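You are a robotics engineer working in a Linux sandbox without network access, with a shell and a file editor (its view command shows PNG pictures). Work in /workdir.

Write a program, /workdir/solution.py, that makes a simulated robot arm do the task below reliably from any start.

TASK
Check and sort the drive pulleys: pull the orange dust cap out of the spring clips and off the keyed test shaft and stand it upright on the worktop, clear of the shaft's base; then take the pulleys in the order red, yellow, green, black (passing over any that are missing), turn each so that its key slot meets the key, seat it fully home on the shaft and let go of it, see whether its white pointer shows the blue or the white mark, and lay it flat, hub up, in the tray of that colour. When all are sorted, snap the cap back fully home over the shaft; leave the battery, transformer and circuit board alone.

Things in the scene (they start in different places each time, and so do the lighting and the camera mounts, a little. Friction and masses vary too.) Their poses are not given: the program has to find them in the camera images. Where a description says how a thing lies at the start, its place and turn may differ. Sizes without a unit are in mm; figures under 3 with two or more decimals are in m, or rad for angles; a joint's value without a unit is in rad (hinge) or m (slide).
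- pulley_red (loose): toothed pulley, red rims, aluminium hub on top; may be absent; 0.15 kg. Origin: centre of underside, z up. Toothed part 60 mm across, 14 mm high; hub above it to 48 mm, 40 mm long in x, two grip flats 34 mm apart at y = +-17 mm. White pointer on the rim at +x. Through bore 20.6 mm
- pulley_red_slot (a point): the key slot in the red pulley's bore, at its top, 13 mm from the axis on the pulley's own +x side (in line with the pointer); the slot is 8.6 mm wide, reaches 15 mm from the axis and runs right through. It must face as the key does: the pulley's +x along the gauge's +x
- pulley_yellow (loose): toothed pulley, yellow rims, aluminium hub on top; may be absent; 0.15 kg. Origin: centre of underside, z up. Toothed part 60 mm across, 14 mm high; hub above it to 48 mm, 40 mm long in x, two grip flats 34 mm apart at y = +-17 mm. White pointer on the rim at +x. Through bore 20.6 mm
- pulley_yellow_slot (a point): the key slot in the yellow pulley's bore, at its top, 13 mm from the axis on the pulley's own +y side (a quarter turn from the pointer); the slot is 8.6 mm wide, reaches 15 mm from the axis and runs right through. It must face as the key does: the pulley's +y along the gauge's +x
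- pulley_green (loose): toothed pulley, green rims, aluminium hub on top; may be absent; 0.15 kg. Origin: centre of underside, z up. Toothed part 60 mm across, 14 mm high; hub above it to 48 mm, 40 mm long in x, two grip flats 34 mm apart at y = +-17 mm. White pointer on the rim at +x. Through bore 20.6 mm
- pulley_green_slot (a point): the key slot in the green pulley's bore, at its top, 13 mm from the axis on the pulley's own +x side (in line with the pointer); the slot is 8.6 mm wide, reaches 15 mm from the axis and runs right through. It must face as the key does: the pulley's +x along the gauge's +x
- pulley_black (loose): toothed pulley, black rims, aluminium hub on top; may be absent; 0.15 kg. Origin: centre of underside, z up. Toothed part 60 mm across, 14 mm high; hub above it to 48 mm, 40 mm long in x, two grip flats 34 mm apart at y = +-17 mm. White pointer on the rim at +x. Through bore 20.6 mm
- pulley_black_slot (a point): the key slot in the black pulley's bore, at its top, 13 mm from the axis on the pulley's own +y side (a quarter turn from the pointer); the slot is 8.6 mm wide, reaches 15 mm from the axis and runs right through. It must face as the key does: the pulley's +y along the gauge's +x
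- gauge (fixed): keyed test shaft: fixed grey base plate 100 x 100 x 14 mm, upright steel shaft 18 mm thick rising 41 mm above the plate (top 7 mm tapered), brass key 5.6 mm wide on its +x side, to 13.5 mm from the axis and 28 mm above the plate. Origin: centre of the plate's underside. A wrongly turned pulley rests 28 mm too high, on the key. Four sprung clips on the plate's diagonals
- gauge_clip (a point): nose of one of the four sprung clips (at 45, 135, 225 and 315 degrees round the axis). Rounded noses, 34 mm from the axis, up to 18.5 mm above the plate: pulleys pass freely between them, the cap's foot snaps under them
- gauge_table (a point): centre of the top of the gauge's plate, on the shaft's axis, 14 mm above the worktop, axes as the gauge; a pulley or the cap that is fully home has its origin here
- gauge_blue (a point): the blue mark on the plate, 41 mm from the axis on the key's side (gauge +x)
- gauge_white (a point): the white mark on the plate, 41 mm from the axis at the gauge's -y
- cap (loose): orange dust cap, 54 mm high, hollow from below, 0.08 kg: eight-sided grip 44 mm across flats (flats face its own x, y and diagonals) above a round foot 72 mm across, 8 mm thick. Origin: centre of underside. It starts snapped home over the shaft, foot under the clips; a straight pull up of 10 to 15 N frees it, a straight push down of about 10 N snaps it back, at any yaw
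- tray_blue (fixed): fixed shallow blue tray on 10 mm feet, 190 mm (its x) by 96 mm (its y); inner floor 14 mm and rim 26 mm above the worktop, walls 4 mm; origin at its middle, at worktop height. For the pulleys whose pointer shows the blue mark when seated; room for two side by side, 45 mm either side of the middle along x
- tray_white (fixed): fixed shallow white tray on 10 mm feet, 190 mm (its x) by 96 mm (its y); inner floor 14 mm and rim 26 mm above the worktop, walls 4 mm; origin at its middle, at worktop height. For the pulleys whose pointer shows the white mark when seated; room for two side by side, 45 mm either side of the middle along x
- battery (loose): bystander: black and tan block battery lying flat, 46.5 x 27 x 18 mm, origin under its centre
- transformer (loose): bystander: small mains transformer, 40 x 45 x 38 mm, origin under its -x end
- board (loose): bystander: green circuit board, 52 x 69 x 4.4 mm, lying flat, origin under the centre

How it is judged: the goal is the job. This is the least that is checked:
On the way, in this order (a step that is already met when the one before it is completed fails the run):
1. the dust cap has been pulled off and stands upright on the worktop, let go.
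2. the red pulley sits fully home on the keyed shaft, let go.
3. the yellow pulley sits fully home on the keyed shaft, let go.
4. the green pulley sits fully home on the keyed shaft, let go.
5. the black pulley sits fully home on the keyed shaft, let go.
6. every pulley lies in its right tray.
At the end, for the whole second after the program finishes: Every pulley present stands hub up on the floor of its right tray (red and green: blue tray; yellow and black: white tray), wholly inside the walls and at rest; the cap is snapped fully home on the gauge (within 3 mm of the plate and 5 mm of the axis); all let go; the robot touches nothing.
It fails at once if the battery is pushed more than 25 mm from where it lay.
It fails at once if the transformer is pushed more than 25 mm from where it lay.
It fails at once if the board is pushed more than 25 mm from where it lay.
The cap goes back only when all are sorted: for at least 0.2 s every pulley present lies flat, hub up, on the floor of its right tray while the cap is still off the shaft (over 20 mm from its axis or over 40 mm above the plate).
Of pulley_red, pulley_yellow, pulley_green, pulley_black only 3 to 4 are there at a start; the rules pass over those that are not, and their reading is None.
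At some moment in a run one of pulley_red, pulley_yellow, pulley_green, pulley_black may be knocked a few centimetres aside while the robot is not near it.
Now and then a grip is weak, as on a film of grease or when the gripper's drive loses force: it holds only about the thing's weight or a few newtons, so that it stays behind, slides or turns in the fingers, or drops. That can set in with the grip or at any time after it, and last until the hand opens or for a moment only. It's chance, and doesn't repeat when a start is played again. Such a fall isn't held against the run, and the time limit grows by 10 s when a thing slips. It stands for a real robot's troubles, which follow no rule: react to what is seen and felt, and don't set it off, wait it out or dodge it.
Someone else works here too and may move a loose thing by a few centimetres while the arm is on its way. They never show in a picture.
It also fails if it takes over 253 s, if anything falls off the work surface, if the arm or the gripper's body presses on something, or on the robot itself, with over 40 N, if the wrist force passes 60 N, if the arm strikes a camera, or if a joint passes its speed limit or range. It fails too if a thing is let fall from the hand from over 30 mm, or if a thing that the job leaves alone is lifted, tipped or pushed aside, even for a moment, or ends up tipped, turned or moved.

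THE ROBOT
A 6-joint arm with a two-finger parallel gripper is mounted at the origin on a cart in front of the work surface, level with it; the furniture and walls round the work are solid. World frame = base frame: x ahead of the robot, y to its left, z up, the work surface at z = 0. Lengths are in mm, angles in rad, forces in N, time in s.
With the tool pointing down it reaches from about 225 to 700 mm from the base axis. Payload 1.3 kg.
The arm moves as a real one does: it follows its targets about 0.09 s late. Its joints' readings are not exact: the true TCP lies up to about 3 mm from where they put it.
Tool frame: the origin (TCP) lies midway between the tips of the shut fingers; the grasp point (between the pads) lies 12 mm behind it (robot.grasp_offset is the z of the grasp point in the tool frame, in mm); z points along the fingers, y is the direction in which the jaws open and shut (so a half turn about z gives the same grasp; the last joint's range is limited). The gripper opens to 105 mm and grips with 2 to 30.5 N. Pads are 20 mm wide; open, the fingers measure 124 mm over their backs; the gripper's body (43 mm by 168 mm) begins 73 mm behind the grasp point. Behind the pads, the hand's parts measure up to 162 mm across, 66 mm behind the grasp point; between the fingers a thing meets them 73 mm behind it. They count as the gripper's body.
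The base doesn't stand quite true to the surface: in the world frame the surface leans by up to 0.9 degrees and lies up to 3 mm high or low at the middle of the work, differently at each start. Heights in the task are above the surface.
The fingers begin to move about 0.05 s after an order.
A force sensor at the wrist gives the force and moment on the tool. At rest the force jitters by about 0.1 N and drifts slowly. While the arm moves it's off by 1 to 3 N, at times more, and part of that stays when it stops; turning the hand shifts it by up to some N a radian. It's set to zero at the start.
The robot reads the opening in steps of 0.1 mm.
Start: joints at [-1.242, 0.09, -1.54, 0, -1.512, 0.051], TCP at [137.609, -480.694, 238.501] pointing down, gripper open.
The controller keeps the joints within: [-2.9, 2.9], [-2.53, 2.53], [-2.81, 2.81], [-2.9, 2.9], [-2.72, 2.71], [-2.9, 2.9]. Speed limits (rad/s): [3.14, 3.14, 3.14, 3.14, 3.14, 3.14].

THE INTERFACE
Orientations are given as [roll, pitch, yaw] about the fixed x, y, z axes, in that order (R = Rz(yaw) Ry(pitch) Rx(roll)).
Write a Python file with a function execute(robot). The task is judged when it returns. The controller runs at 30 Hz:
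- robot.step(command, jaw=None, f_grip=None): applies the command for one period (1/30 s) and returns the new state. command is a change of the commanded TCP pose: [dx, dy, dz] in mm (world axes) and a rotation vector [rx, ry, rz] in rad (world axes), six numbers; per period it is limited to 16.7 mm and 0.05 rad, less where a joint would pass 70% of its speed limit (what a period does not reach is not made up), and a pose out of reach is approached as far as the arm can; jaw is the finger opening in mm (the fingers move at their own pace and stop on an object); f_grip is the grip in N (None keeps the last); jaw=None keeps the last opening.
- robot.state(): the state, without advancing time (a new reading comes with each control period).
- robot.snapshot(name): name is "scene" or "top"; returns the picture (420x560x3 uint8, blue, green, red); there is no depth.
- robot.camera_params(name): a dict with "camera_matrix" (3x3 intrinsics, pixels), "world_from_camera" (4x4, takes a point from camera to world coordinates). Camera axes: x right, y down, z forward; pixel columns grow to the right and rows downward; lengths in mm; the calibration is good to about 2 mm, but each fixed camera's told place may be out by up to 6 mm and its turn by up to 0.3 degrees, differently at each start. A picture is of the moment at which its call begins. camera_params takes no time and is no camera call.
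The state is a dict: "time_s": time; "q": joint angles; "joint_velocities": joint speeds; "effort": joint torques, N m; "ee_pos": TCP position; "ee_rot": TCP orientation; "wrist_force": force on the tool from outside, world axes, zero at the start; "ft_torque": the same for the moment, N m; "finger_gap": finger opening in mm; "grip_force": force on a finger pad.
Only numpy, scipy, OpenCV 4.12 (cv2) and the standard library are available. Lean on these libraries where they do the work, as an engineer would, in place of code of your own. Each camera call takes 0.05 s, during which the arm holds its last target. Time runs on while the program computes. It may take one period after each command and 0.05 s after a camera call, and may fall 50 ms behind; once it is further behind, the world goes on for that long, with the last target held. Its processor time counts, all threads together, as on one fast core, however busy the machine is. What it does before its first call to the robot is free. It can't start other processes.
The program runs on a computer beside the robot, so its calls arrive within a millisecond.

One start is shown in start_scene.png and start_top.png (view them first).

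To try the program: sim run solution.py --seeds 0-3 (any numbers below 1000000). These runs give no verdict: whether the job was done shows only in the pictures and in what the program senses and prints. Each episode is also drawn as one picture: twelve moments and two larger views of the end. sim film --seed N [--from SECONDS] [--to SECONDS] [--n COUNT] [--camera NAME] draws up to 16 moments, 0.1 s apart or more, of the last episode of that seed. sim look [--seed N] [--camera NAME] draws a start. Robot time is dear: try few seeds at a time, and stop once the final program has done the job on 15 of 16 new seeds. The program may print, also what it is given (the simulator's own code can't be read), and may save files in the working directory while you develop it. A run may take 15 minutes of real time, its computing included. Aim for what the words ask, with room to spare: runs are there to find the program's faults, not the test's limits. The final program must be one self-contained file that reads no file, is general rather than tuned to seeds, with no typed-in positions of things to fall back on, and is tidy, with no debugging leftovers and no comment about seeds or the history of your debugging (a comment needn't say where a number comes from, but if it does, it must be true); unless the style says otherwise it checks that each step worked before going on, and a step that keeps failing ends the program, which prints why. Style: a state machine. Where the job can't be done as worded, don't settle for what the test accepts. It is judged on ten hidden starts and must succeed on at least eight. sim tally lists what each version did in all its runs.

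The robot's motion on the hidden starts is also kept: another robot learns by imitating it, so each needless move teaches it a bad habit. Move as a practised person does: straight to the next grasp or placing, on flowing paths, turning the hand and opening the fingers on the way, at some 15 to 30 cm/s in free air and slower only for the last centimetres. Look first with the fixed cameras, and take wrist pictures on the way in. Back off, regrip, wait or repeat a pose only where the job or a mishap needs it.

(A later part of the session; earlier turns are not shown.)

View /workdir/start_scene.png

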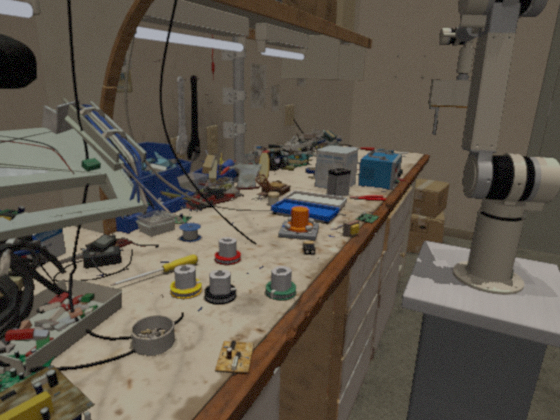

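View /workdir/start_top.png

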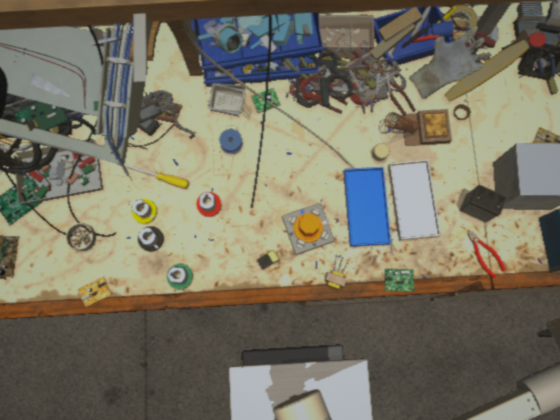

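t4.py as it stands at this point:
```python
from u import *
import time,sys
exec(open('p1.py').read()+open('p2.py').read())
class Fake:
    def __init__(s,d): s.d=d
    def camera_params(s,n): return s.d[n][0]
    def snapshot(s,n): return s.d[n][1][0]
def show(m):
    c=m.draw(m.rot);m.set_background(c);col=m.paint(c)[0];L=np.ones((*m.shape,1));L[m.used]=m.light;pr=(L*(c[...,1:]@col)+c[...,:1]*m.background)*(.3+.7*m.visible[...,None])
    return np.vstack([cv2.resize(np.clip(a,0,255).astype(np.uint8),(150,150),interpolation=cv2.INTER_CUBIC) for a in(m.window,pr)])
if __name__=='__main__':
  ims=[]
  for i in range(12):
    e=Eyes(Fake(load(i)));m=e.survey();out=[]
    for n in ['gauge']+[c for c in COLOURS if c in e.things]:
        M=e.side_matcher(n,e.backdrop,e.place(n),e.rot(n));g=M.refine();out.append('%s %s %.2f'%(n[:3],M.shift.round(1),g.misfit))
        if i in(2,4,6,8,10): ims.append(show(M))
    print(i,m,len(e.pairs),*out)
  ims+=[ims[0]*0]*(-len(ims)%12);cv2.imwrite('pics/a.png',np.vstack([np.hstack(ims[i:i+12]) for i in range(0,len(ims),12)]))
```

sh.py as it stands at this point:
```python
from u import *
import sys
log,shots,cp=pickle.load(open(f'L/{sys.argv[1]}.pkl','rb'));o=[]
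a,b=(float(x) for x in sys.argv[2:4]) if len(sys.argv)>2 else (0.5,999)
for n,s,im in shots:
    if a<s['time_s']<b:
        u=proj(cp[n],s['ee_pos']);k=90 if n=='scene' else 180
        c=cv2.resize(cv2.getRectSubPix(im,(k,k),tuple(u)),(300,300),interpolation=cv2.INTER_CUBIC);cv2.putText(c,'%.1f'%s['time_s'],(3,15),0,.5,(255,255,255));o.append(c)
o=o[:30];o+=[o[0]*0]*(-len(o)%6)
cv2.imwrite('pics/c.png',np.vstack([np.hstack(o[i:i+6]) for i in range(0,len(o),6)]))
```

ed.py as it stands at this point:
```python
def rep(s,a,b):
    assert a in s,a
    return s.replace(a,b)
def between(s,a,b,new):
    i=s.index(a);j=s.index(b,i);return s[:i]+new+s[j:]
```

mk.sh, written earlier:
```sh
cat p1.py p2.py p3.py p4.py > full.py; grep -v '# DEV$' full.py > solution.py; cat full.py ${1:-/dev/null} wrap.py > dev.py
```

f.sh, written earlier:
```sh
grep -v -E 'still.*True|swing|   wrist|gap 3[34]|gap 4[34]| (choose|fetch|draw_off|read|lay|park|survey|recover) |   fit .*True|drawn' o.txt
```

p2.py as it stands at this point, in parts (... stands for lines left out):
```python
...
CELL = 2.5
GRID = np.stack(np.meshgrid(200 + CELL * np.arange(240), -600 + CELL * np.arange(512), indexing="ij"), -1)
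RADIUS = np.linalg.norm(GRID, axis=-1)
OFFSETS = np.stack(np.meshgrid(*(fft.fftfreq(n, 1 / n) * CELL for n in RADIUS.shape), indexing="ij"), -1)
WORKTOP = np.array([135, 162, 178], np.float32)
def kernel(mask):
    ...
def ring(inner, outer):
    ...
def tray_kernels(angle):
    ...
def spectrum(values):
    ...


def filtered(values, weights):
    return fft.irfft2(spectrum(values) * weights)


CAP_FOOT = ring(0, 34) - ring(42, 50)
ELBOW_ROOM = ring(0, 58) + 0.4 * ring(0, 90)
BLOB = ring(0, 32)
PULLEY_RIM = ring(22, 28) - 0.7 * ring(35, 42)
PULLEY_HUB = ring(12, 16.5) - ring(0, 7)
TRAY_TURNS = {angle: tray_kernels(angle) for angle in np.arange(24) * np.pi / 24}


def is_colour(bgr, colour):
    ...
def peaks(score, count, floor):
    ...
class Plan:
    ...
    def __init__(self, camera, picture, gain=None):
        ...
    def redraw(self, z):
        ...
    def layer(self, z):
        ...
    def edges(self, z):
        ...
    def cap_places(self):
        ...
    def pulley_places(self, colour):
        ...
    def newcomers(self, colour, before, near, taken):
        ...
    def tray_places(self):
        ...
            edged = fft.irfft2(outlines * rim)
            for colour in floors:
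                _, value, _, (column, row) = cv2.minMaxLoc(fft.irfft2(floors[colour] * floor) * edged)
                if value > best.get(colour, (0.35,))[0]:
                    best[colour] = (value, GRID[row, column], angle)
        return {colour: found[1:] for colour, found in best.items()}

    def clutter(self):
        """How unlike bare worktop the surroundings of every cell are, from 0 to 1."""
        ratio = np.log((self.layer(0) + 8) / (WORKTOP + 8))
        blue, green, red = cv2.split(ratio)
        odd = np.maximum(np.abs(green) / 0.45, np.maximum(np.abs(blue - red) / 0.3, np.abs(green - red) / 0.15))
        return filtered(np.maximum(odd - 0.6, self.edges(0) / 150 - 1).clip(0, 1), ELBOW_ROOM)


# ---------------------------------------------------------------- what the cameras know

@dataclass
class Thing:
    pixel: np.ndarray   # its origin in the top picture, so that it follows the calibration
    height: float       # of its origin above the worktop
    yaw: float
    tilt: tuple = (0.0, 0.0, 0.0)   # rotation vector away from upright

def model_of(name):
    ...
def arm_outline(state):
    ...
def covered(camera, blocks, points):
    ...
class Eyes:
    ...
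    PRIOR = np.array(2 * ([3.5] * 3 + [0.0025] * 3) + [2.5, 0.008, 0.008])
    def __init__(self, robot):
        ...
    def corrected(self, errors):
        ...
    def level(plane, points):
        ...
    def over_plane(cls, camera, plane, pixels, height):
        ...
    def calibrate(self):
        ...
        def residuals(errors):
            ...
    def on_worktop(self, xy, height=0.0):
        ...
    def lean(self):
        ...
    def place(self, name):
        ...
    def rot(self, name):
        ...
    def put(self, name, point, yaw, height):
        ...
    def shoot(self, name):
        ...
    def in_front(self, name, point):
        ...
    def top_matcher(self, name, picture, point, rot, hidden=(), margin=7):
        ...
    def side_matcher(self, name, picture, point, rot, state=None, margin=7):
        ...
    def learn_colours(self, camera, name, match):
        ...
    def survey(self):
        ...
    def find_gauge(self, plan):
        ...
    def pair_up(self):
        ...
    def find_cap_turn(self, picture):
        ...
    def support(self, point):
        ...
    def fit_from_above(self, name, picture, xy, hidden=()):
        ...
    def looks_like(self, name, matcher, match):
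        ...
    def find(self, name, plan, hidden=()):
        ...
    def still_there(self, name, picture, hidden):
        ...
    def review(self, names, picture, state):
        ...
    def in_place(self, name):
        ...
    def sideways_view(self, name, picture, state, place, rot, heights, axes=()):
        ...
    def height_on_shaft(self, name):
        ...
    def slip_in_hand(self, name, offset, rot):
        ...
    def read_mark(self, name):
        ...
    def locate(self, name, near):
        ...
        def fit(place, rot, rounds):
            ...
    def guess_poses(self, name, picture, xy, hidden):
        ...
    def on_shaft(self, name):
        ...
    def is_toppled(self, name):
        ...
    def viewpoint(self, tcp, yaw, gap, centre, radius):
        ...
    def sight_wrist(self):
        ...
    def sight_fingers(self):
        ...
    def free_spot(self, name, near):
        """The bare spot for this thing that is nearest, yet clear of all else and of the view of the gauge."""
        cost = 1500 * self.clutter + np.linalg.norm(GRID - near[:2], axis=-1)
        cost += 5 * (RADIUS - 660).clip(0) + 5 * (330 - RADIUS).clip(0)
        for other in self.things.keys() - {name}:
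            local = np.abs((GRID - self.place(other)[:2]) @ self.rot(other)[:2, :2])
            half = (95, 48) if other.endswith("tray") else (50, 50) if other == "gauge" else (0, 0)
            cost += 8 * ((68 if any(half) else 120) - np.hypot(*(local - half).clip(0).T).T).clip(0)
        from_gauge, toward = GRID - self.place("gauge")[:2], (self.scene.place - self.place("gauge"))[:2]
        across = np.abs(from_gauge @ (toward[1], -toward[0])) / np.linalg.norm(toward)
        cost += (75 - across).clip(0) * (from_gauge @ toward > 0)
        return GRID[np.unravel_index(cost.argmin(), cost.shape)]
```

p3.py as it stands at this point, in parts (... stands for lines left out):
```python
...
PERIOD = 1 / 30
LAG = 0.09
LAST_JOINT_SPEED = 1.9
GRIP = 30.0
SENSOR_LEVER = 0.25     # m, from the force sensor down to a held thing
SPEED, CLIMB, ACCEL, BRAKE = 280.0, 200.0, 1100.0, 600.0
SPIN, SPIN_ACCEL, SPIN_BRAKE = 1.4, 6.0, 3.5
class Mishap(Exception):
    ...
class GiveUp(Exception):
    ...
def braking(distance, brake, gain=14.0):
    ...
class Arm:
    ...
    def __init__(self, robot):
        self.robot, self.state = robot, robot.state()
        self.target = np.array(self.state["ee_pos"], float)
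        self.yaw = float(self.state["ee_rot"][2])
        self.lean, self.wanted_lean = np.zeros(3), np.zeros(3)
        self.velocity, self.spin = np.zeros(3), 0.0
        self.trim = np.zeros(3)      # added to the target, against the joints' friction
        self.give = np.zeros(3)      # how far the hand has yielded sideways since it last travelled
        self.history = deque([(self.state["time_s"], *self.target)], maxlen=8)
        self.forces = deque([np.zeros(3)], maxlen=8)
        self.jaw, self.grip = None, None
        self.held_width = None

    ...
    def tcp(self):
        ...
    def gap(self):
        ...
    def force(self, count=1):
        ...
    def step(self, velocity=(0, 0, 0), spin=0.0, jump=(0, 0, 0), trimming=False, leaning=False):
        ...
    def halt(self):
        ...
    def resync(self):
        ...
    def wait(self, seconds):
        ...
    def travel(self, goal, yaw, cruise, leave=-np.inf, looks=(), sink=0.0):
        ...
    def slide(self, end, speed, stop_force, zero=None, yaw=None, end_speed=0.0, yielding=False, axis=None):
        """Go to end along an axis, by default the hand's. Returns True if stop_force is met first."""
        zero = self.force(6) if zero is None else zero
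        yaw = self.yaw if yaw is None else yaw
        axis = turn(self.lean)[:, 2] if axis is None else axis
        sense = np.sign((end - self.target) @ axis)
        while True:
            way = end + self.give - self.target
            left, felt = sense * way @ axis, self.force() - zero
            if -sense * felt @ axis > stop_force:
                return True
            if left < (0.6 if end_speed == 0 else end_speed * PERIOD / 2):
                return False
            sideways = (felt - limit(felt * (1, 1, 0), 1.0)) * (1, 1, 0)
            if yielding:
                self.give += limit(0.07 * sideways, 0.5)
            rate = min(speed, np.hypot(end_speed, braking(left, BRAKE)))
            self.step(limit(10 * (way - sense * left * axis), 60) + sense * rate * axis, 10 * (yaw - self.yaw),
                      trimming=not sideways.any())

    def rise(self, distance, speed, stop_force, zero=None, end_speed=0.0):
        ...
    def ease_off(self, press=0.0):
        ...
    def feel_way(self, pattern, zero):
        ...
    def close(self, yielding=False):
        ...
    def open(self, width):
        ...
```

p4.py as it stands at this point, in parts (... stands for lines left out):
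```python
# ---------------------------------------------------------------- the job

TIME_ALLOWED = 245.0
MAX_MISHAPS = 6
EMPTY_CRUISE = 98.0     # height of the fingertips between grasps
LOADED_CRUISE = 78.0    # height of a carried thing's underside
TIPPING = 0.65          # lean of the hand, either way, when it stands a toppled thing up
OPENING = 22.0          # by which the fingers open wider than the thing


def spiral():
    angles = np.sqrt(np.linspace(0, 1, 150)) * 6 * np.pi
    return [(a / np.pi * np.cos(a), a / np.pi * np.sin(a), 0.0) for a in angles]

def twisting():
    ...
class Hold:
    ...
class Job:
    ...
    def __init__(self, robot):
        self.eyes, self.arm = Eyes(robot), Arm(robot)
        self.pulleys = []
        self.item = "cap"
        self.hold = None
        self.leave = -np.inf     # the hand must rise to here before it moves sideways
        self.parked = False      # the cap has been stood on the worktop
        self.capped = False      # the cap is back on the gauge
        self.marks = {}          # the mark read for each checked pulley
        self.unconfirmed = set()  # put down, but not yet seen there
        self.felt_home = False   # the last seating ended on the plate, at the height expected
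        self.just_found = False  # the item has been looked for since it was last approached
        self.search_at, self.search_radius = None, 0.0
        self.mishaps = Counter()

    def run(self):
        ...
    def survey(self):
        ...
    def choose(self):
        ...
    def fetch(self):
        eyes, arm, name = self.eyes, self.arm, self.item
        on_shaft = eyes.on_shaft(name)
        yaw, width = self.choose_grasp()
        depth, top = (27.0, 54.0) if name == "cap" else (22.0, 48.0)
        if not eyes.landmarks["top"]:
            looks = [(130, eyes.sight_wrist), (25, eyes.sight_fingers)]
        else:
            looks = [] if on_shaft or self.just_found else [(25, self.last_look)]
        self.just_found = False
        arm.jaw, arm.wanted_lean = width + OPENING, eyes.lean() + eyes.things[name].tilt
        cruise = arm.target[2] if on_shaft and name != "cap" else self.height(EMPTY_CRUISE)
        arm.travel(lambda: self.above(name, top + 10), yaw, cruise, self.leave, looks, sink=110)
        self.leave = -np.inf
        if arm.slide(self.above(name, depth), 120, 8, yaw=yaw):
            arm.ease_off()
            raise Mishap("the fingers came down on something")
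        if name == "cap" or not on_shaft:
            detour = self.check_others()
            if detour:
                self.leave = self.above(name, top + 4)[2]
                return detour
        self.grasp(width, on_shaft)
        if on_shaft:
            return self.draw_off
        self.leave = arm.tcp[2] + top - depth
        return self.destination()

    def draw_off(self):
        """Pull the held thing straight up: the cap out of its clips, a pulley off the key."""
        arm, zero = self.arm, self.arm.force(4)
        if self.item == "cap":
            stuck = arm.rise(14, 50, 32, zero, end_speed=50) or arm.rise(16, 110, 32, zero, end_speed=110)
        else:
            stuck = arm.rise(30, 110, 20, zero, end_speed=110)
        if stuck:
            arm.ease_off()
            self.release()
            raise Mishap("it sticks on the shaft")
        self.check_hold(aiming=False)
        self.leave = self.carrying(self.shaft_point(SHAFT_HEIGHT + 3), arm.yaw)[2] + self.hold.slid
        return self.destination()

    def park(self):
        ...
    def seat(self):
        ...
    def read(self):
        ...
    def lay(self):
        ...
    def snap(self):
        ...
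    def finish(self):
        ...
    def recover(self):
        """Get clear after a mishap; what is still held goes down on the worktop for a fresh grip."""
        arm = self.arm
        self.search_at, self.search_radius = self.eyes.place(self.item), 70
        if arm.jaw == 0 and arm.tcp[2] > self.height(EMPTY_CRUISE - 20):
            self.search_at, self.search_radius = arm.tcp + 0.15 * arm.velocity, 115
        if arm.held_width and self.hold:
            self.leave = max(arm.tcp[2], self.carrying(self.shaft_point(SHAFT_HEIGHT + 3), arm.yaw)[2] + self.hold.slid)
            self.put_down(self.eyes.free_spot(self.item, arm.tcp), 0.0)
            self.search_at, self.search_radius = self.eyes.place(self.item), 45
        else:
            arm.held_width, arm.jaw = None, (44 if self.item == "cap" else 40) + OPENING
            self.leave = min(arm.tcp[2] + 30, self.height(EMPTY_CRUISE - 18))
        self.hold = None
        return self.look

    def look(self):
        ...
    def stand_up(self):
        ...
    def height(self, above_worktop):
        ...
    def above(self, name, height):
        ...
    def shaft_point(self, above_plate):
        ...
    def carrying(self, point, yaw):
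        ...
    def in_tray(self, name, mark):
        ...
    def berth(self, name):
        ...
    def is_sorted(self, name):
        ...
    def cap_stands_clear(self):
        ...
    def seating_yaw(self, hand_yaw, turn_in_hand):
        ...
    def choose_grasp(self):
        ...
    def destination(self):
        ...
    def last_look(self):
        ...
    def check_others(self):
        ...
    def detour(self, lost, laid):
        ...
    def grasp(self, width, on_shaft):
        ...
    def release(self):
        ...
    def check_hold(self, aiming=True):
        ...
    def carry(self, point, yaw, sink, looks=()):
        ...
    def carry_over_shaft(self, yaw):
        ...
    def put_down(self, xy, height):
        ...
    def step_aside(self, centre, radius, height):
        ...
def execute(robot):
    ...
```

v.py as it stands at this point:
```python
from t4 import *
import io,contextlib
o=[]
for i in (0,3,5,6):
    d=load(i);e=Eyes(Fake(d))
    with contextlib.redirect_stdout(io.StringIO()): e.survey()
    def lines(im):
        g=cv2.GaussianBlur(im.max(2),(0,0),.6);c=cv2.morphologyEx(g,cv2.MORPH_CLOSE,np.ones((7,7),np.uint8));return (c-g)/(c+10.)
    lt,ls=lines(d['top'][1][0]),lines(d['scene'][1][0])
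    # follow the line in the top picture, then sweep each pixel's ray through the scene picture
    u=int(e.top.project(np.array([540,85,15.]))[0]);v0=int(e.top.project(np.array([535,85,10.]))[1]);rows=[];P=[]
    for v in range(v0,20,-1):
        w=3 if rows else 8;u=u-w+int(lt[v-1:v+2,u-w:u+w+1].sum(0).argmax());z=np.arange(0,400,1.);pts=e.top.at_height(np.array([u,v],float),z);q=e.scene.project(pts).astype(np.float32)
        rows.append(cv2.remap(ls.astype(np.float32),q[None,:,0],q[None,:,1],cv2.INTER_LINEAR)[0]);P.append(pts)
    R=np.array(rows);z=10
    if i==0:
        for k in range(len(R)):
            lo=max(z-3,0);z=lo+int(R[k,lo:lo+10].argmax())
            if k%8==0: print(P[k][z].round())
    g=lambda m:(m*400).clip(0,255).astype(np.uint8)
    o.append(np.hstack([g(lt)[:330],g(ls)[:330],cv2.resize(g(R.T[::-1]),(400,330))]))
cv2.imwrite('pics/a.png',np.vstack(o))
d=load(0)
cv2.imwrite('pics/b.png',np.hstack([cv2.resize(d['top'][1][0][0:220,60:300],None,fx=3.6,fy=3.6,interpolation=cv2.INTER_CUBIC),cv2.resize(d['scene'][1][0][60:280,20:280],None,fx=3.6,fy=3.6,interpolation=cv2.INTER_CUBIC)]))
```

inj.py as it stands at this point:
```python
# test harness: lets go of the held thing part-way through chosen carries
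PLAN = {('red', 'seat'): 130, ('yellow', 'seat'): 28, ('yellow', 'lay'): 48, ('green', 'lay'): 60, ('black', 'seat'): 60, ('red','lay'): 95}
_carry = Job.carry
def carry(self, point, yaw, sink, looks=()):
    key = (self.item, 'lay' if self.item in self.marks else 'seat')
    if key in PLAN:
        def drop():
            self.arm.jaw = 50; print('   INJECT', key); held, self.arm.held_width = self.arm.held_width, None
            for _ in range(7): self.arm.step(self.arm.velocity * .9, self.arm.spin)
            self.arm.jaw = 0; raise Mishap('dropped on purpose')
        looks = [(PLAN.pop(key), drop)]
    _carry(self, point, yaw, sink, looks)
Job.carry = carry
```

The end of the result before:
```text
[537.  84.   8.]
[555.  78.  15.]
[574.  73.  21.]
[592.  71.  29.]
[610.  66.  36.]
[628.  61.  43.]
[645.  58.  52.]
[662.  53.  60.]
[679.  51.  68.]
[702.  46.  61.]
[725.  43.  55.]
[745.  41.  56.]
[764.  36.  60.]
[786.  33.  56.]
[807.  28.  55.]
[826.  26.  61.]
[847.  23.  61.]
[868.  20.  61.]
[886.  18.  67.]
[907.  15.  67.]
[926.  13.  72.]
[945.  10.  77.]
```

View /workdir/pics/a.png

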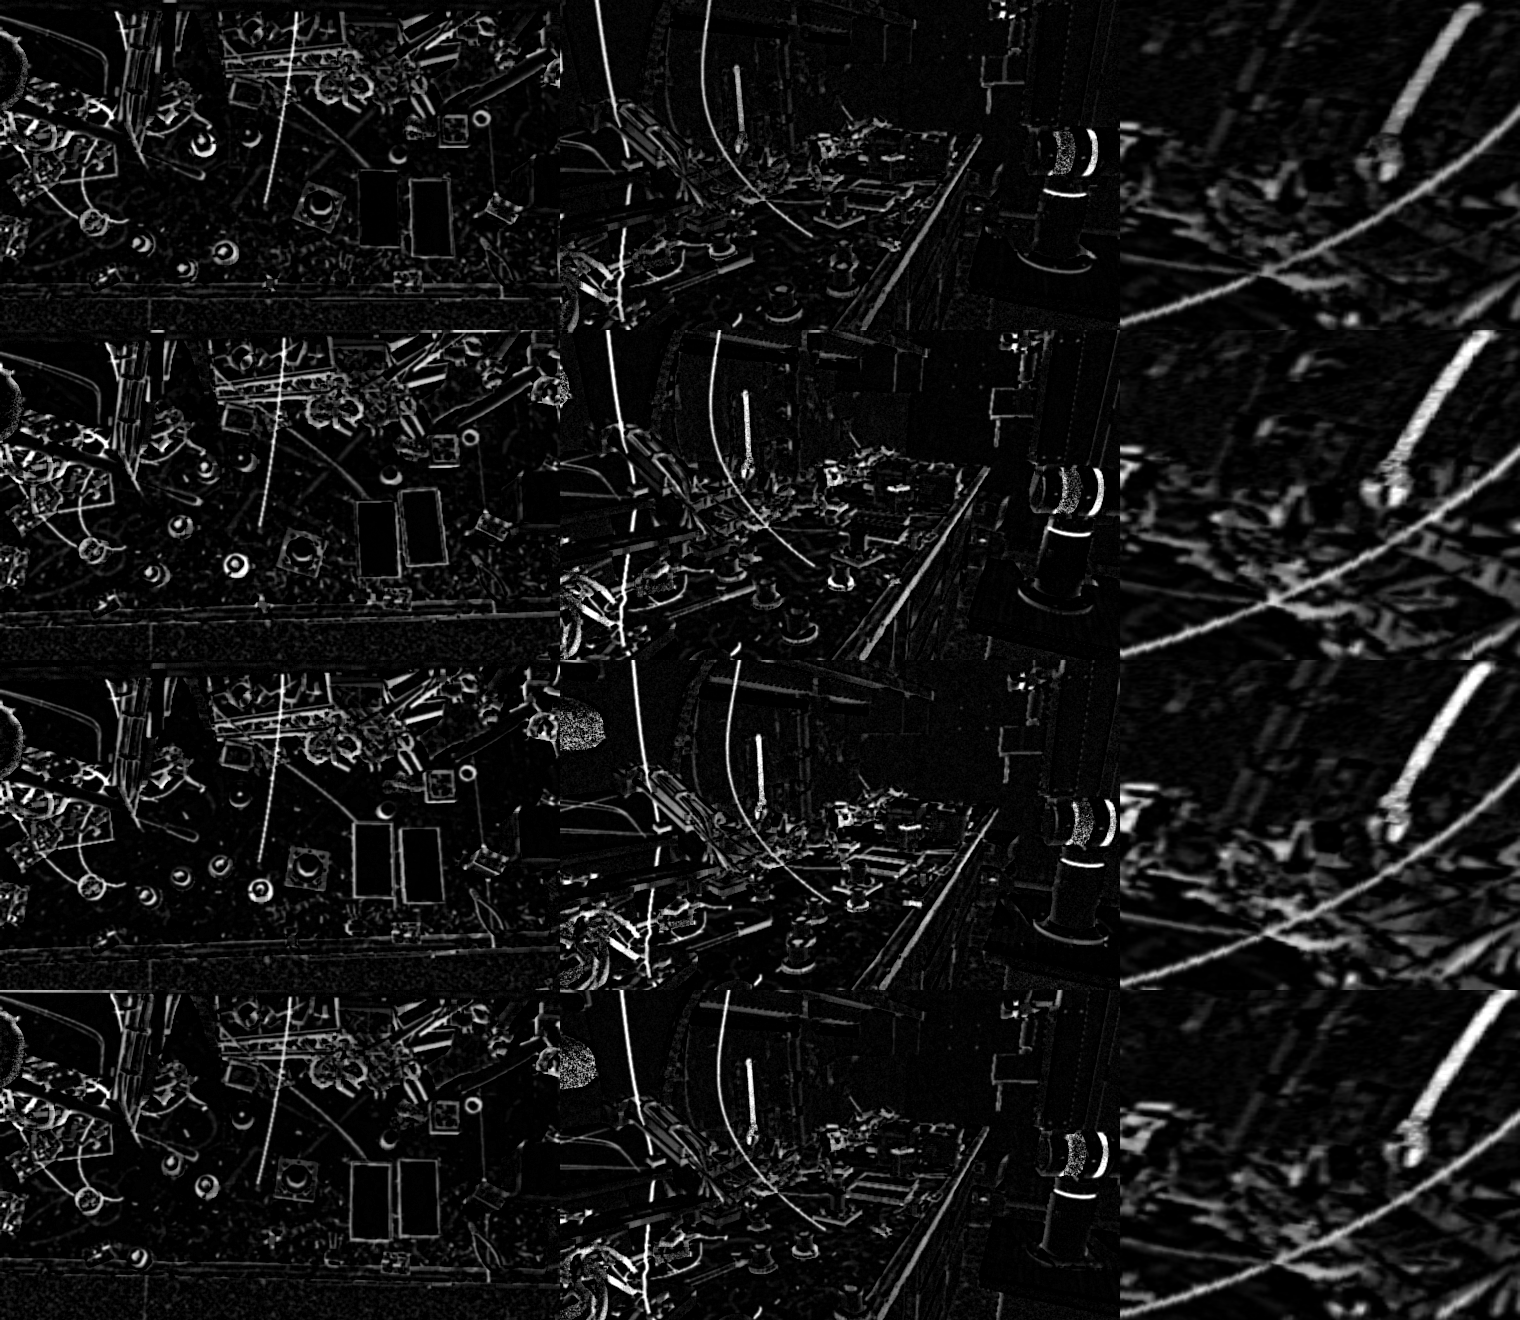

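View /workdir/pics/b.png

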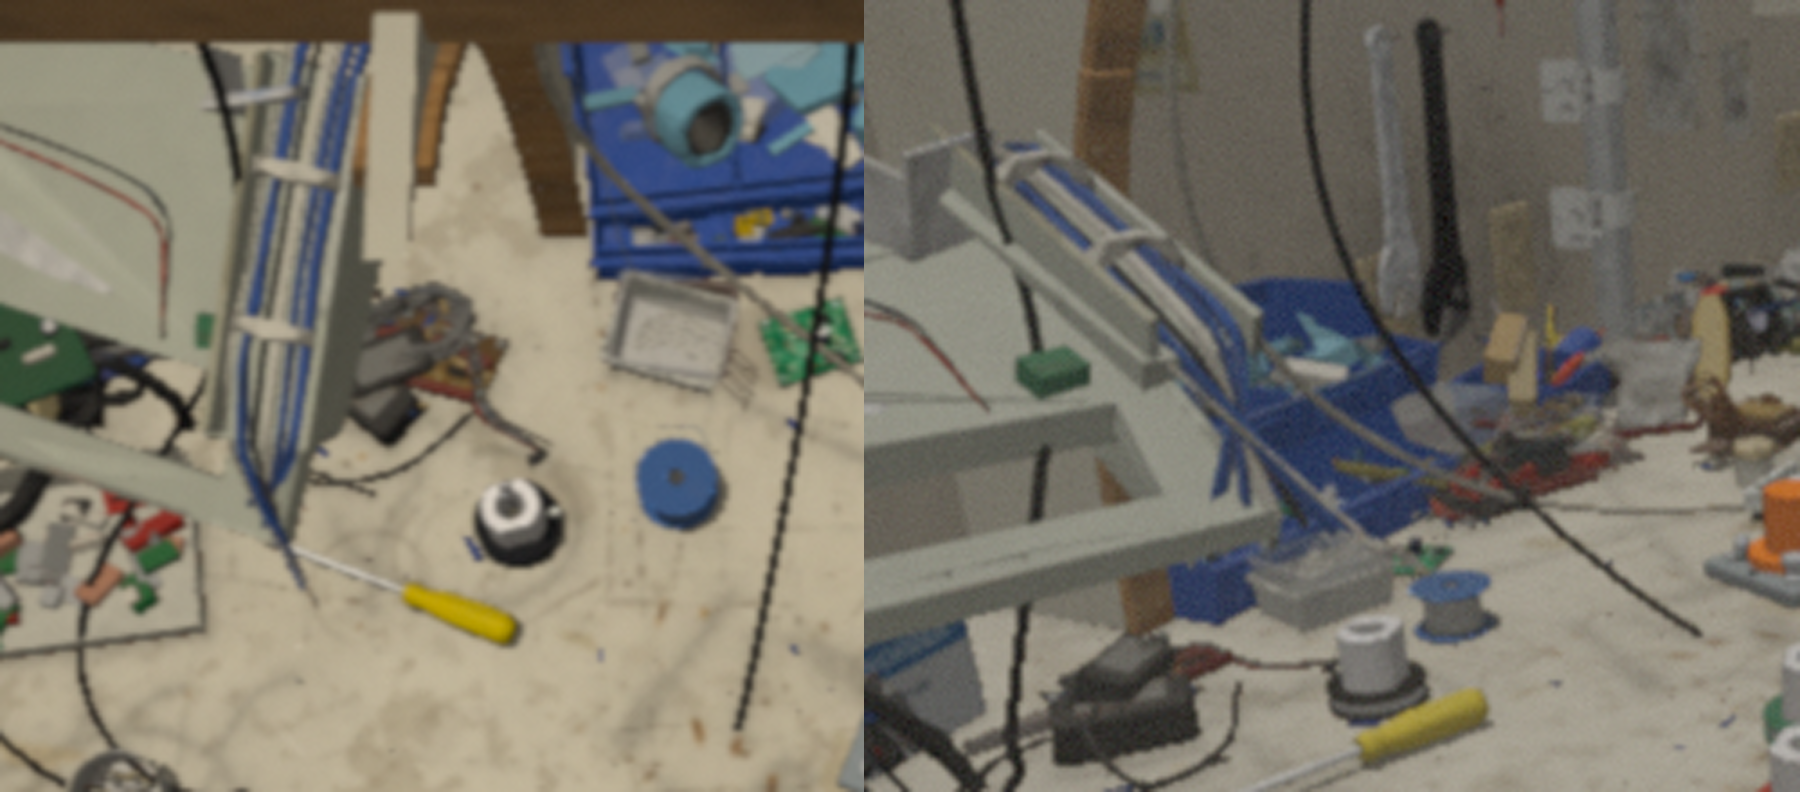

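```bash
cd /workdir; cat > v.py <<'E'
from t4 import *
import io,contextlib,glob
d=load(0);e=Eyes(Fake(d))
with contextlib.redirect_stdout(io.StringIO()): e.survey()
def tri(a,b):
    A=np.zeros((3,3));c=np.zeros(3);uv=[np.array([60+a[0]/3.6,a[1]/3.6])-.4,np.array([20+(b[0]-864)/3.6,60+b[1]/3.6])-.4]
    for cam,u in zip((e.top,e.scene),uv):
        v=cam.ray(u);v/=np.linalg.norm(v);M=np.eye(3)-np.outer(v,v);A+=M;c+=M@cam.place
    p=np.linalg.solve(A,c);print(p,e.top.project(p)-uv[0]);return p
pts=[tri((290,545),(1278,520)),tri((305,590),(1305,525)),tri((315,605),(1400,552)),tri((275,328),(1130,240)),tri((205,330),(1052,365)),tri((215,432),(1150,370)),tri((310,450),(1255,318)),tri((678,480),(1450,587))]
for f in glob.glob('L/*.pkl'):
    log=pickle.load(open(f,'rb'))[0];best=[]
    for p in pts[:3]+pts[5:]:
        D=[]
        for c,j,s in log:
            l=(p-s['ee_pos'])@hand_frame(s);D.append(min(np.linalg.norm((abs(l-(0,0,120))-(22,84,42)).clip(0)),np.linalg.norm((abs(l-(0,0,40))-(10,s['finger_gap']/2+10,40)).clip(0))))
        best.append('%.0f@%.1f'%(min(D),log[np.argmin(D)][2]['time_s']))
    print(f,best)
E
python3 v.py
```

```text
[602.23 355.21 166.52] [-0.37 -0.47]
[580.78 350.38 163.09] [-2.38 -3.11]
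[559.28 335.62 151.02] [2.45 3.65]
[687.62 336.   296.41] [-0.8  -0.85]
[704.29 386.49 245.62] [1.09 1.1 ]
[644.07 379.57 245.12] [0.18 0.2 ]
[629.33 322.27 258.6 ] [-0.38 -0.46]
[689.21 127.77  30.15] [-0.22 -0.37]
L/225_39_1340.pkl ['19@70.1', '12@70.2', '0@70.2', '51@70.2', '40@70.0', '94@78.4']
L/210_27_1369.pkl ['83@10.3', '72@10.3', '53@10.3', '128@9.4', '76@9.4', '123@7.9']
L/216_53_1363.pkl ['87@32.9', '89@32.9', '84@32.9', '99@33.0', '49@33.0', '64@30.3']
L/215_33_1361.pkl ['21@23.3', '10@23.3', '0@21.8', '65@23.3', '45@23.4', '147@42.2']
L/247_48_1345.pkl ['79@36.3', '58@36.3', '41@36.3', '126@36.2', '79@9.7', '108@40.5']
L/216_25_1371.pkl ['22@38.0', '5@38.0', '0@37.9', '64@11.1', '8@11.2', '45@13.3']
L/234_46_1351.pkl ['101@22.3', '79@22.3', '58@23.5', '146@22.2', '129@23.6', '144@8.0']
L/250_48_1346.pkl ['0@32.5', '0@32.4', '0@32.2', '13@32.6', '0@32.2', '50@45.4']
```

```bash
cd /workdir; cat > v.py <<'E'
from t4 import *
log=pickle.load(open('L/250_48_1346.pkl','rb'))[0]
for c,j,s in log:
    if 32<s['time_s']<34.2 and round(s['time_s']*30)%3==0:
        print('%.1f'%s['time_s'],s['ee_pos'],s['wrist_force'],s['ft_torque'],[(np.array(p)-s['ee_pos'])@hand_frame(s) for p in((602,355,166),(629,322,258))])
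E
python3 v.py; python3 sh.py 250_48_1346 32 34
```

View /workdir/pics/c.png

```text
32.1 [551.14 316.97 102.01] [-2.01  6.53 -0.75] [0.05 0.02 0.09] [array([ 54.1 , -34.02,  63.58]), array([ 33.52, -71.24, 155.64])]
32.2 [555.07 338.41 101.9 ] [-2.    5.23  0.01] [0.06 0.01 0.08] [array([ 33.63, -37.16,  63.83]), array([ 13.99, -74.87, 155.89])]
33.3 [559.14 385.16  20.56] [-1.18  5.37  0.22] [ 0.03 -0.    0.08] [array([-10.01, -50.88, 145.64]), array([-29.04, -88.76, 237.75])]
33.4 [559.14 385.16  20.22] [-1.73  5.43  0.17] [0.03 0.   0.09] [array([-10.04, -50.86, 145.98]), array([-29.09, -88.73, 238.1 ])]
33.5 [559.31 385.39  20.38] [-1.77  5.22 -0.54] [0.02 0.07 0.08] [array([-10.2 , -50.8 , 145.82]), array([-29.18, -88.67, 237.95])]
33.6 [559.36 385.48  20.45] [-2.08  5.6  -1.94] [0.03 0.03 0.08] [array([-10.29, -50.81, 145.75]), array([-29.26, -88.68, 237.88])]
33.7 [558.39 384.75  22.78] [-1.45  6.81 -2.37] [0.03 0.01 0.08] [array([ -9.98, -50.97, 143.53]), array([-29.44, -88.57, 235.67])]
33.8 [558.04 384.48  37.31] [-1.43  5.39 -3.18] [-0.    0.02  0.08] [array([ -9.8 , -51.12, 129.05]), array([-29.49, -88.59, 221.19])]
33.9 [559.   383.65  59.36] [-2.1   5.55 -2.19] [0.08 0.04 0.09] [array([ -7.59, -50.64, 106.86]), array([-25.97, -88.79, 199.  ])]
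34.0 [558.02 373.68  79.99] [-1.6   4.13 -0.6 ] [ 0.13 -0.04  0.07] [array([  4.86, -47.54,  86.01]), array([-10.89, -86.9 , 178.12])]
34.1 [551.83 352.07  92.26] [-2.41  5.78 -2.5 ] [0.07 0.02 0.08] [array([ 28.94, -41.27,  73.64]), array([ 15.23, -81.39, 165.75])]
```

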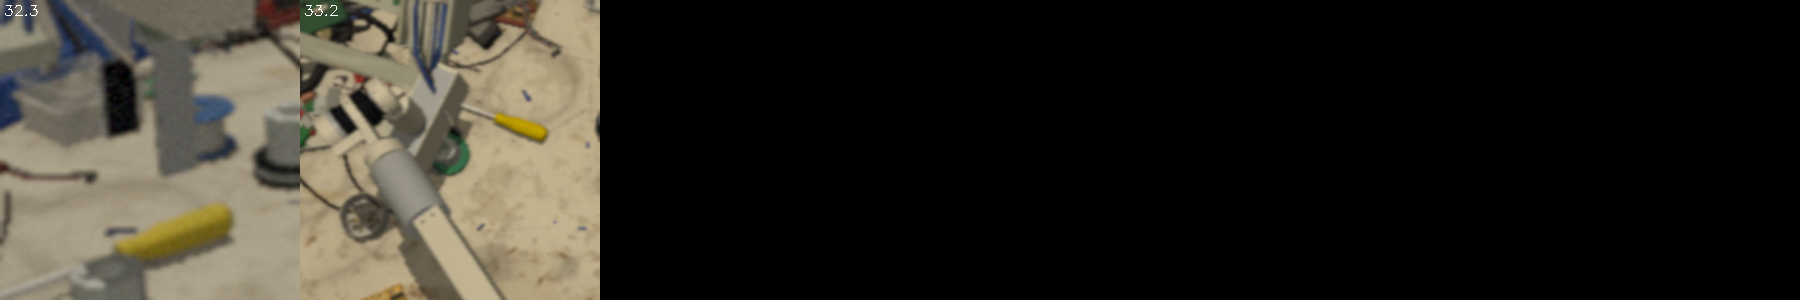

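```bash
cd /workdir; python3 - <<'E'
from ed import *
s=open('p2.py').read()
s=between(s,"    def clutter(self)","# ---------------------------------------------------------------- what the cameras know",'''    def clutter(self):
        """The cost of putting a thing down at each cell, for what is not bare worktop round it."""
        blue, green, red = cv2.split(np.log((self.layer(0) + 8) / (WORKTOP + 8)))
        odd = np.max([np.abs(green) / 0.45, np.abs(blue - red) / 0.3, np.abs(green - red) / 0.15], 0)
        odd = np.maximum(odd - 0.6, self.edges(0) / 150 - 1).clip(0, 1)
        _, labels, stats, _ = cv2.connectedComponentsWithStats((odd > 0.8).astype(np.uint8))
        bare = (labels == 0) | (stats[labels, cv2.CC_STAT_AREA] < 40)
        room = CELL * cv2.distanceTransform(bare.astype(np.uint8), cv2.DIST_L2, 5)
        return 700 * filtered(odd, ELBOW_ROOM) + 6 * (65 - room).clip(0)


''')
s=rep(s,"ring(0, 58) + 0.4 * ring(0, 90)","ring(0, 60)")
s=rep(s,"cost = 1500 * self.clutter +","cost = self.clutter +")
s=rep(s,"RADIUS - 660","RADIUS - 650")
open('p2.py','w').write(s)

s=open('p3.py').read()
s=rep(s,"        zero = self.force(6) if zero is None else zero\n","        zero = self.zero = self.force(6) if zero is None else zero\n")
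s=rep(s,"        self.jaw, self.grip = None, None\n","        self.zero = np.zeros(3)      # the force read before the last slide touched anything\n        self.jaw, self.grip = None, None\n")
open('p3.py','w').write(s)

s=open('p4.py').read()
s=rep(s,"OPENING = 22.0          # by which the fingers open wider than the thing","OPENING = 20.0          # by which the fingers open wider than the thing\nTIGHT_OPENING = 9.0     # the same, after they have touched something beside it")
s=rep(s,"        self.hold = None\n        self.leave = -np.inf ","        self.hold = None\n        self.opening = OPENING\n        self.leave = -np.inf ")
s=rep(s,"arm.jaw, arm.wanted_lean = width + OPENING,","arm.jaw, arm.wanted_lean = width + self.opening,")
s=rep(s,'''            arm.ease_off()
            raise Mishap("the fingers came down on something")
''','''            arm.ease_off()
            arm.rise(35, 100, 25, arm.zero)
            self.opening = TIGHT_OPENING
            raise Mishap("the fingers came down on something")
        self.opening = OPENING
''')
s=rep(s,'''            arm.held_width, arm.jaw = None, (44 if self.item == "cap" else 40) + OPENING
''','''            arm.held_width, arm.jaw = None, arm.jaw or 44 + OPENING
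''')
s=rep(s,"OPENING = 20.0  ","OPENING = 20.0  ")
open('p4.py','w').write(s)
E
cat > v.py <<'E'
from t4 import *
o=[]
for i in range(12):
    e=Eyes(Fake(load(i)));e.survey();L=e.first_plan.layer(0).clip(0,255).astype(np.uint8);b=e.free_spot('cap',e.place('gauge'));print('SPOT',b,e.place('gauge'))
    L[...,2]=np.maximum(L[...,2],(e.clutter>100)*230);L=L.copy();cv2.circle(L,(int((b[1]+600)/2.5),int((b[0]-200)/2.5)),14,(255,0,255),2);o.append(L[::-1,::-1])
cv2.imwrite('pics/b.png',np.vstack([np.hstack(o[i:i+3]) for i in range(0,12,3)]))
E
python3 v.py | grep SPOT
cat > inj2.py <<'E'
# test harness: wrong aim, an end grasp, and a dropped cap
ERR = {'red': ((7, 0, 0), 0), 'yellow': ((0, 0, 0), .28), 'black': ((-4, 4, 0), -.2)}
_over = Job.carry_over_shaft
def over(self, yaw):
    _over(self, yaw)
    if self.item in ERR: self.hold.offset = self.hold.offset + ERR[self.item][0]; ERR[self.item] = ((0,0,0), 0)
Job.carry_over_shaft = over
_grasp = Job.grasp
def grasp(self, w, o):
    _grasp(self, w, o)
    if self.item in ERR: self.hold.yaw += ERR[self.item][1]
Job.grasp = grasp
_cg = Job.choose_grasp
def cg(self):
    yaw, w = _cg(self)
    if self.item == 'green' and 'green' not in self.marks and w == 34:
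        th = self.eyes.things['green'].yaw
        for y in (yaw + np.pi / 2, yaw - np.pi / 2):
            if within_range(self.eyes.place('green'), y) and self.seating_yaw(y, th - y) is not None: return y, 37.
    return yaw, w
Job.choose_grasp = cg
PLAN = {0: 95, 1: 40}
_carry = Job.carry
def carry(self, point, yaw, sink, looks=()):
    key = int(bool(self.marks))
    if self.item == 'cap' and key in PLAN:
        def drop():
            self.arm.jaw = 60; print('   INJECT', key); self.arm.held_width = None
            for _ in range(7): self.arm.step(self.arm.velocity * .9, self.arm.spin)
            self.arm.jaw = 0; raise Mishap('dropped on purpose')
        looks = [(PLAN.pop(key), drop)]
    _carry(self, point, yaw, sink, looks)
Job.carry = carry
E
sh mk.sh inj2.py; sim run dev.py --seeds 9-10 > o.txt; sh f.sh | grep -v -E '  (down|side) '
```

View /workdir/pics/b.png

```text
SPOT [627.5 -70. ] [508.29 -44.55  -0.14]
SPOT [562.5  -7.5] [441.99 -16.99  -0.35]
SPOT [610.  -62.5] [488.27 -27.91  -0.64]
SPOT [567.5 -42.5] [451.48 -10.81  -2.08]
SPOT [460.    2.5] [569.74 -48.71   0.72]
SPOT [615.  -67.5] [501.28 -31.38  -0.07]
SPOT [652.5 -40. ] [537.3   -8.1    0.42]
SPOT [592.5 -47.5] [481.26  -2.47  -0.43]
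SPOT [590.  -37.5] [478.93   4.09   0.41]
SPOT [567.5 -20. ] [450.47   0.51   0.65]
SPOT [627.5   0. ] [505.32  -8.5   -0.76]
SPOT [545.  -17.5] [430.45  13.57  -0.87]
seed 9: ran (37.03 s, 6.6 s of it while the program computed)
  peaks (forces smoothed over 0.04 s; joint_speed as a share of its limit): {'wrist_N': 48.12, 'joint_speed': 0.5}
  printed:
          fingers [ 0.76 -1.18] 0.18
          view cap rise -1.1 aside -0.0 misfit 0.45
       INJECT 0
    5.0 s, cap: dropped on purpose
    5.0 look cap
          pose [720.85  28.41  31.16] [-0.53 -0.82 -0.22] [0.67 0.86] 0.09
          pose [720.87  28.42  31.07] [-0.53 -0.82 -0.22] [0.68 0.86] 0.09
          pose [720.59  -2.54  43.2 ] [-0.77  0.57 -0.29] [1.53 1.08] 0.29
          pose [724.16 -11.22  17.75] [-0.74  0.61 -0.27] [1.56 1.24] 0.36
       found cap [720.85  28.41  31.18] Thing(pixel=array([297.77, 118.6 ]), height=np.float64(36.28546552493824), yaw=np.float64(-0.2211737419711758), tilt=(np.float64(1.5043229887815015), np.float64(-0.9855512357049525), np.float64(0.0)))
    7.1 stand_up cap
    10.8 s, cap: the fingers missed it
    10.8 look cap
          pose [726.99  33.39  30.51] [-0.61 -0.77 -0.22] [0.7  0.76] 0.12
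          pose [727.05  33.29  30.42] [-0.61 -0.77 -0.21] [0.69 0.76] 0.12
          pose [727.03  33.28  30.49] [-0.6  -0.76 -0.22] [0.7  0.76] 0.12
          pose [728.07  -6.34  15.11] [-0.76  0.59 -0.28] [1.53 1.28] 0.29
       found cap [727.05  33.29  30.44] Thing(pixel=array([295.99, 116.22]), height=np.float64(35.60172316742036), yaw=np.float64(-0.31377882370912213), tilt=(np.float64(1.4034431405587264), np.float64(-1.116301000967985), np.float64(0.0)))
    13.6 stand_up cap
    15.8 s, cap: the fingers missed it
    15.8 look cap
          pose [728.86  38.36  32.45] [-0.65 -0.72 -0.25] [0.73 0.74] 0.11
          pose [728.95  38.28  32.5 ] [-0.65 -0.72 -0.25] [0.74 0.74] 0.11
          pose [728.84  38.35  32.45] [-0.65 -0.72 -0.25] [0.73 0.74] 0.11
          pose [727.91  16.65  46.4 ] [-0.83  0.47 -0.31] [1.82 1.24] 0.4
       found cap [728.94  38.28  32.52] Thing(pixel=array([294.08, 115.05]), height=np.float64(37.699910466328134), yaw=np.float64(0.43623208350344506), tilt=(np.float64(1.3625853107686539), np.float64(-1.2270749523529902), np.float64(0.0)))
    18.6 stand_up cap
    20.8 s, cap: the fingers missed it
    20.8 look cap
          fit cap [725.  25.] 0.46 False
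          pose [737.07   7.04  40.97] [-0.78  0.55 -0.29] [1.31 1.2 ] 0.28
          pose [733.4    4.63  29.18] [-0.57  0.79 -0.22] [1.44 1.32] 0.31
          pose [736.65  40.95  34.1 ] [-0.69 -0.66 -0.28] [0.76 0.69] 0.14
          pose [736.55  41.03  34.16] [-0.69 -0.66 -0.28] [0.76 0.69] 0.14
       found cap [736.65  40.95  34.11] Thing(pixel=array([293.26, 111.83]), height=np.float64(39.359531802129055), yaw=np.float64(0.348368971520489), tilt=(np.float64(1.283083814320563), np.float64(-1.3505137459222105), np.float64(0.0)))
    23.6 stand_up cap
    25.9 s, cap: the fingers missed it
    25.9 look cap
          fit cap [730.   27.5] 0.49 False
          pose [738.8   45.46  34.09] [-0.7  -0.65 -0.29] [0.81 0.67] 0.15
          pose [738.84  45.41  34.05] [-0.7  -0.65 -0.29] [0.81 0.67] 0.15
          pose [734.14  12.22  31.7 ] [-0.63  0.74 -0.23] [1.55 1.31] 0.34
          pose [733.41  18.39  45.67] [-0.76  0.59 -0.27] [1.64 1.28] 0.35
       found cap [738.84  45.41  34.07] Thing(pixel=array([291.54, 110.87]), height=np.float64(39.337847405372635), yaw=np.float64(0.30702891061624954), tilt=(np.float64(1.2656996069483755), np.float64(-1.3731577792379184), np.float64(0.0)))
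    28.7 stand_up cap
    30.9 s, cap: the fingers missed it
    30.9 look cap
          fit cap [732.5  32.5] 0.46 False
          pose [742.23  49.28  33.16] [-0.72 -0.63 -0.29] [0.88 0.59] 0.14
          pose [742.15  49.38  33.16] [-0.72 -0.63 -0.29] [0.89 0.6 ] 0.14
          pose [738.07  18.43  30.58] [-0.64  0.74 -0.22] [1.59 1.39] 0.31
          pose [742.16  49.36  33.21] [-0.72 -0.63 -0.29] [0.88 0.59] 0.13
       found cap [742.15  49.36  33.23] Thing(pixel=array([290.05, 109.63]), height=np.float64(38.52976278597394), yaw=np.float64(0.3016187523866821), tilt=(np.float64(1.2289421250474197), np.float64(-1.4136951167925393), np.float64(0.0)))
    33.5 stand_up cap
    35.7 s, cap: the fingers missed it
    stopped: too many tries with cap
    log 221_47_1369
seed 10: ran (90.68 s, 2.53 s of it while the program computed)
  peaks (forces smoothed over 0.04 s; joint_speed as a share of its limit): {'wrist_N': 24.86, 'joint_speed': 0.55}; upsets: ['pulley_yellow knocked at 15.1 s']
  printed:
          fingers [ 0.13 -0.19] 0.11
          view cap rise 1.8 aside -1.1 misfit 0.41
       INJECT 0
    4.9 s, cap: dropped on purpose
    4.9 look cap
          fit cap [655. -70.] 0.48 False
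          pose [661.27 -47.62  33.1 ] [-0.53 -0.81 -0.25] [0.65 0.41] 0.11
          pose [670.8  -77.31  33.8 ] [-0.78  0.56 -0.29] [1.15 1.04] 0.29
          pose [667.61 -90.2   32.53] [-0.78  0.55 -0.29] [1.15 1.25] 0.26
          pose [661.33 -47.63  33.12] [-0.53 -0.81 -0.25] [0.65 0.41] 0.11
       found cap [661.33 -47.63  33.12] Thing(pixel=array([304.73, 138.96]), height=np.float64(33.98522250672383), yaw=np.float64(0.0690483407180254), tilt=(np.float64(1.5241965710875323), np.float64(-1.0040874387014012), np.float64(0.0)))
    7.2 stand_up cap
    15.6 look cap
          pose [646.33 -37.55  -2.22] [ 0.02 -0.01  1.  ] [0.63 0.22] 0.06
       found cap [646.09 -37.6   -0.73] Thing(pixel=array([300.36, 148.91]), height=0.0, yaw=np.float64(0.3926990816987242), tilt=(0.0, 0.0, 0.0))
    19.5 seat red
          view red rise -1.2 aside -0.0 misfit 0.38
       seat height 35.6 [-0.88  0.24  0.  ] [-9.08  1.93  8.46]
       seat height 1.5 [-7.42  1.22  0.  ] [-1.1  -0.27  6.38]
    red pulley shows the blue mark
          view red rise 1.7 aside 0.5 misfit 0.40
          still yellow 2.04 0.28 0.02 False
    35.1 seat yellow
          view yellow rise -0.6 aside -0.3 misfit 0.56
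       seat height 0.1 [0.83 2.1  0.  ] [ 0.98 -0.46  6.83]
    yellow pulley shows the white mark
       gap 36.3 30.066188134011895
          view yellow rise -1.5 aside -0.4 misfit 0.52
       gap 36.7 29.99700218439102
    45.5 seat green
          view green rise 0.4 aside 1.0 misfit 0.20
       seat height 0.1 [0. 0. 0.] [-1.62  0.56  5.61]
    green pulley shows the blue mark
          view green rise 2.0 aside 0.5 misfit 0.22
    59.1 seat black
          view black rise -1.5 aside -0.5 misfit 0.14
       seat height 33.3 [0.63 0.89 0.  ] [-0.13  5.66 13.99]
       seat height 1.3 [4.64 3.04 0.  ] [-1.87 -1.88 11.06]
    black pulley shows the white mark
       gap 36.2 29.996391887543723
          view black rise 0.1 aside -1.8 misfit 0.15
    71.7 snap cap
       INJECT 1
    72.9 s, cap: dropped on purpose
    72.9 look cap
          pose [ 591.62 -109.65   36.64] [-0.65  0.72 -0.24] [0.52 0.47] 0.1
          pose [ 591.48 -109.43   37.4 ] [-0.65  0.72 -0.24] [0.54 0.47] 0.1
          pose [ 591.75 -109.34   36.99] [-0.65  0.72 -0.24] [0.62 0.48] 0.12
          pose [598.   -95.63  44.42] [-0.94  0.21 -0.28] [1.45 0.69] 0.39
       found cap [ 591.62 -109.65   36.64] Thing(pixel=array([331.21, 165.09]), height=np.float64(37.58650452346359), yaw=np.float64(-0.032702414966798814), tilt=(np.float64(-1.3564560265021957), np.float64(-1.217572147360376), np.float64(0.0)))
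    74.9 stand_up cap
    82.5 look cap
          pose [571.13 -85.91  -2.76] [ 0.01 -0.02  1.  ] [0.48 0.32] 0.08
       found cap [570.85 -85.73  -0.7 ] Thing(pixel=array([320.63, 177.2 ]), height=0.0, yaw=np.float64(0.719948316447661), tilt=(0.0, 0.0, 0.0))
    85.6 snap cap
          view cap rise -0.8 aside -3.2 misfit 0.35
       snap height 0.6 [-2.16  0.22  0.  ] [-10.05   0.62  24.07]
          view cap rise 0.3 aside -0.2 misfit 0.32
    89.0 finish cap
    all pulleys are sorted and the cap is back on
    log 237_33_1378
2 run
```

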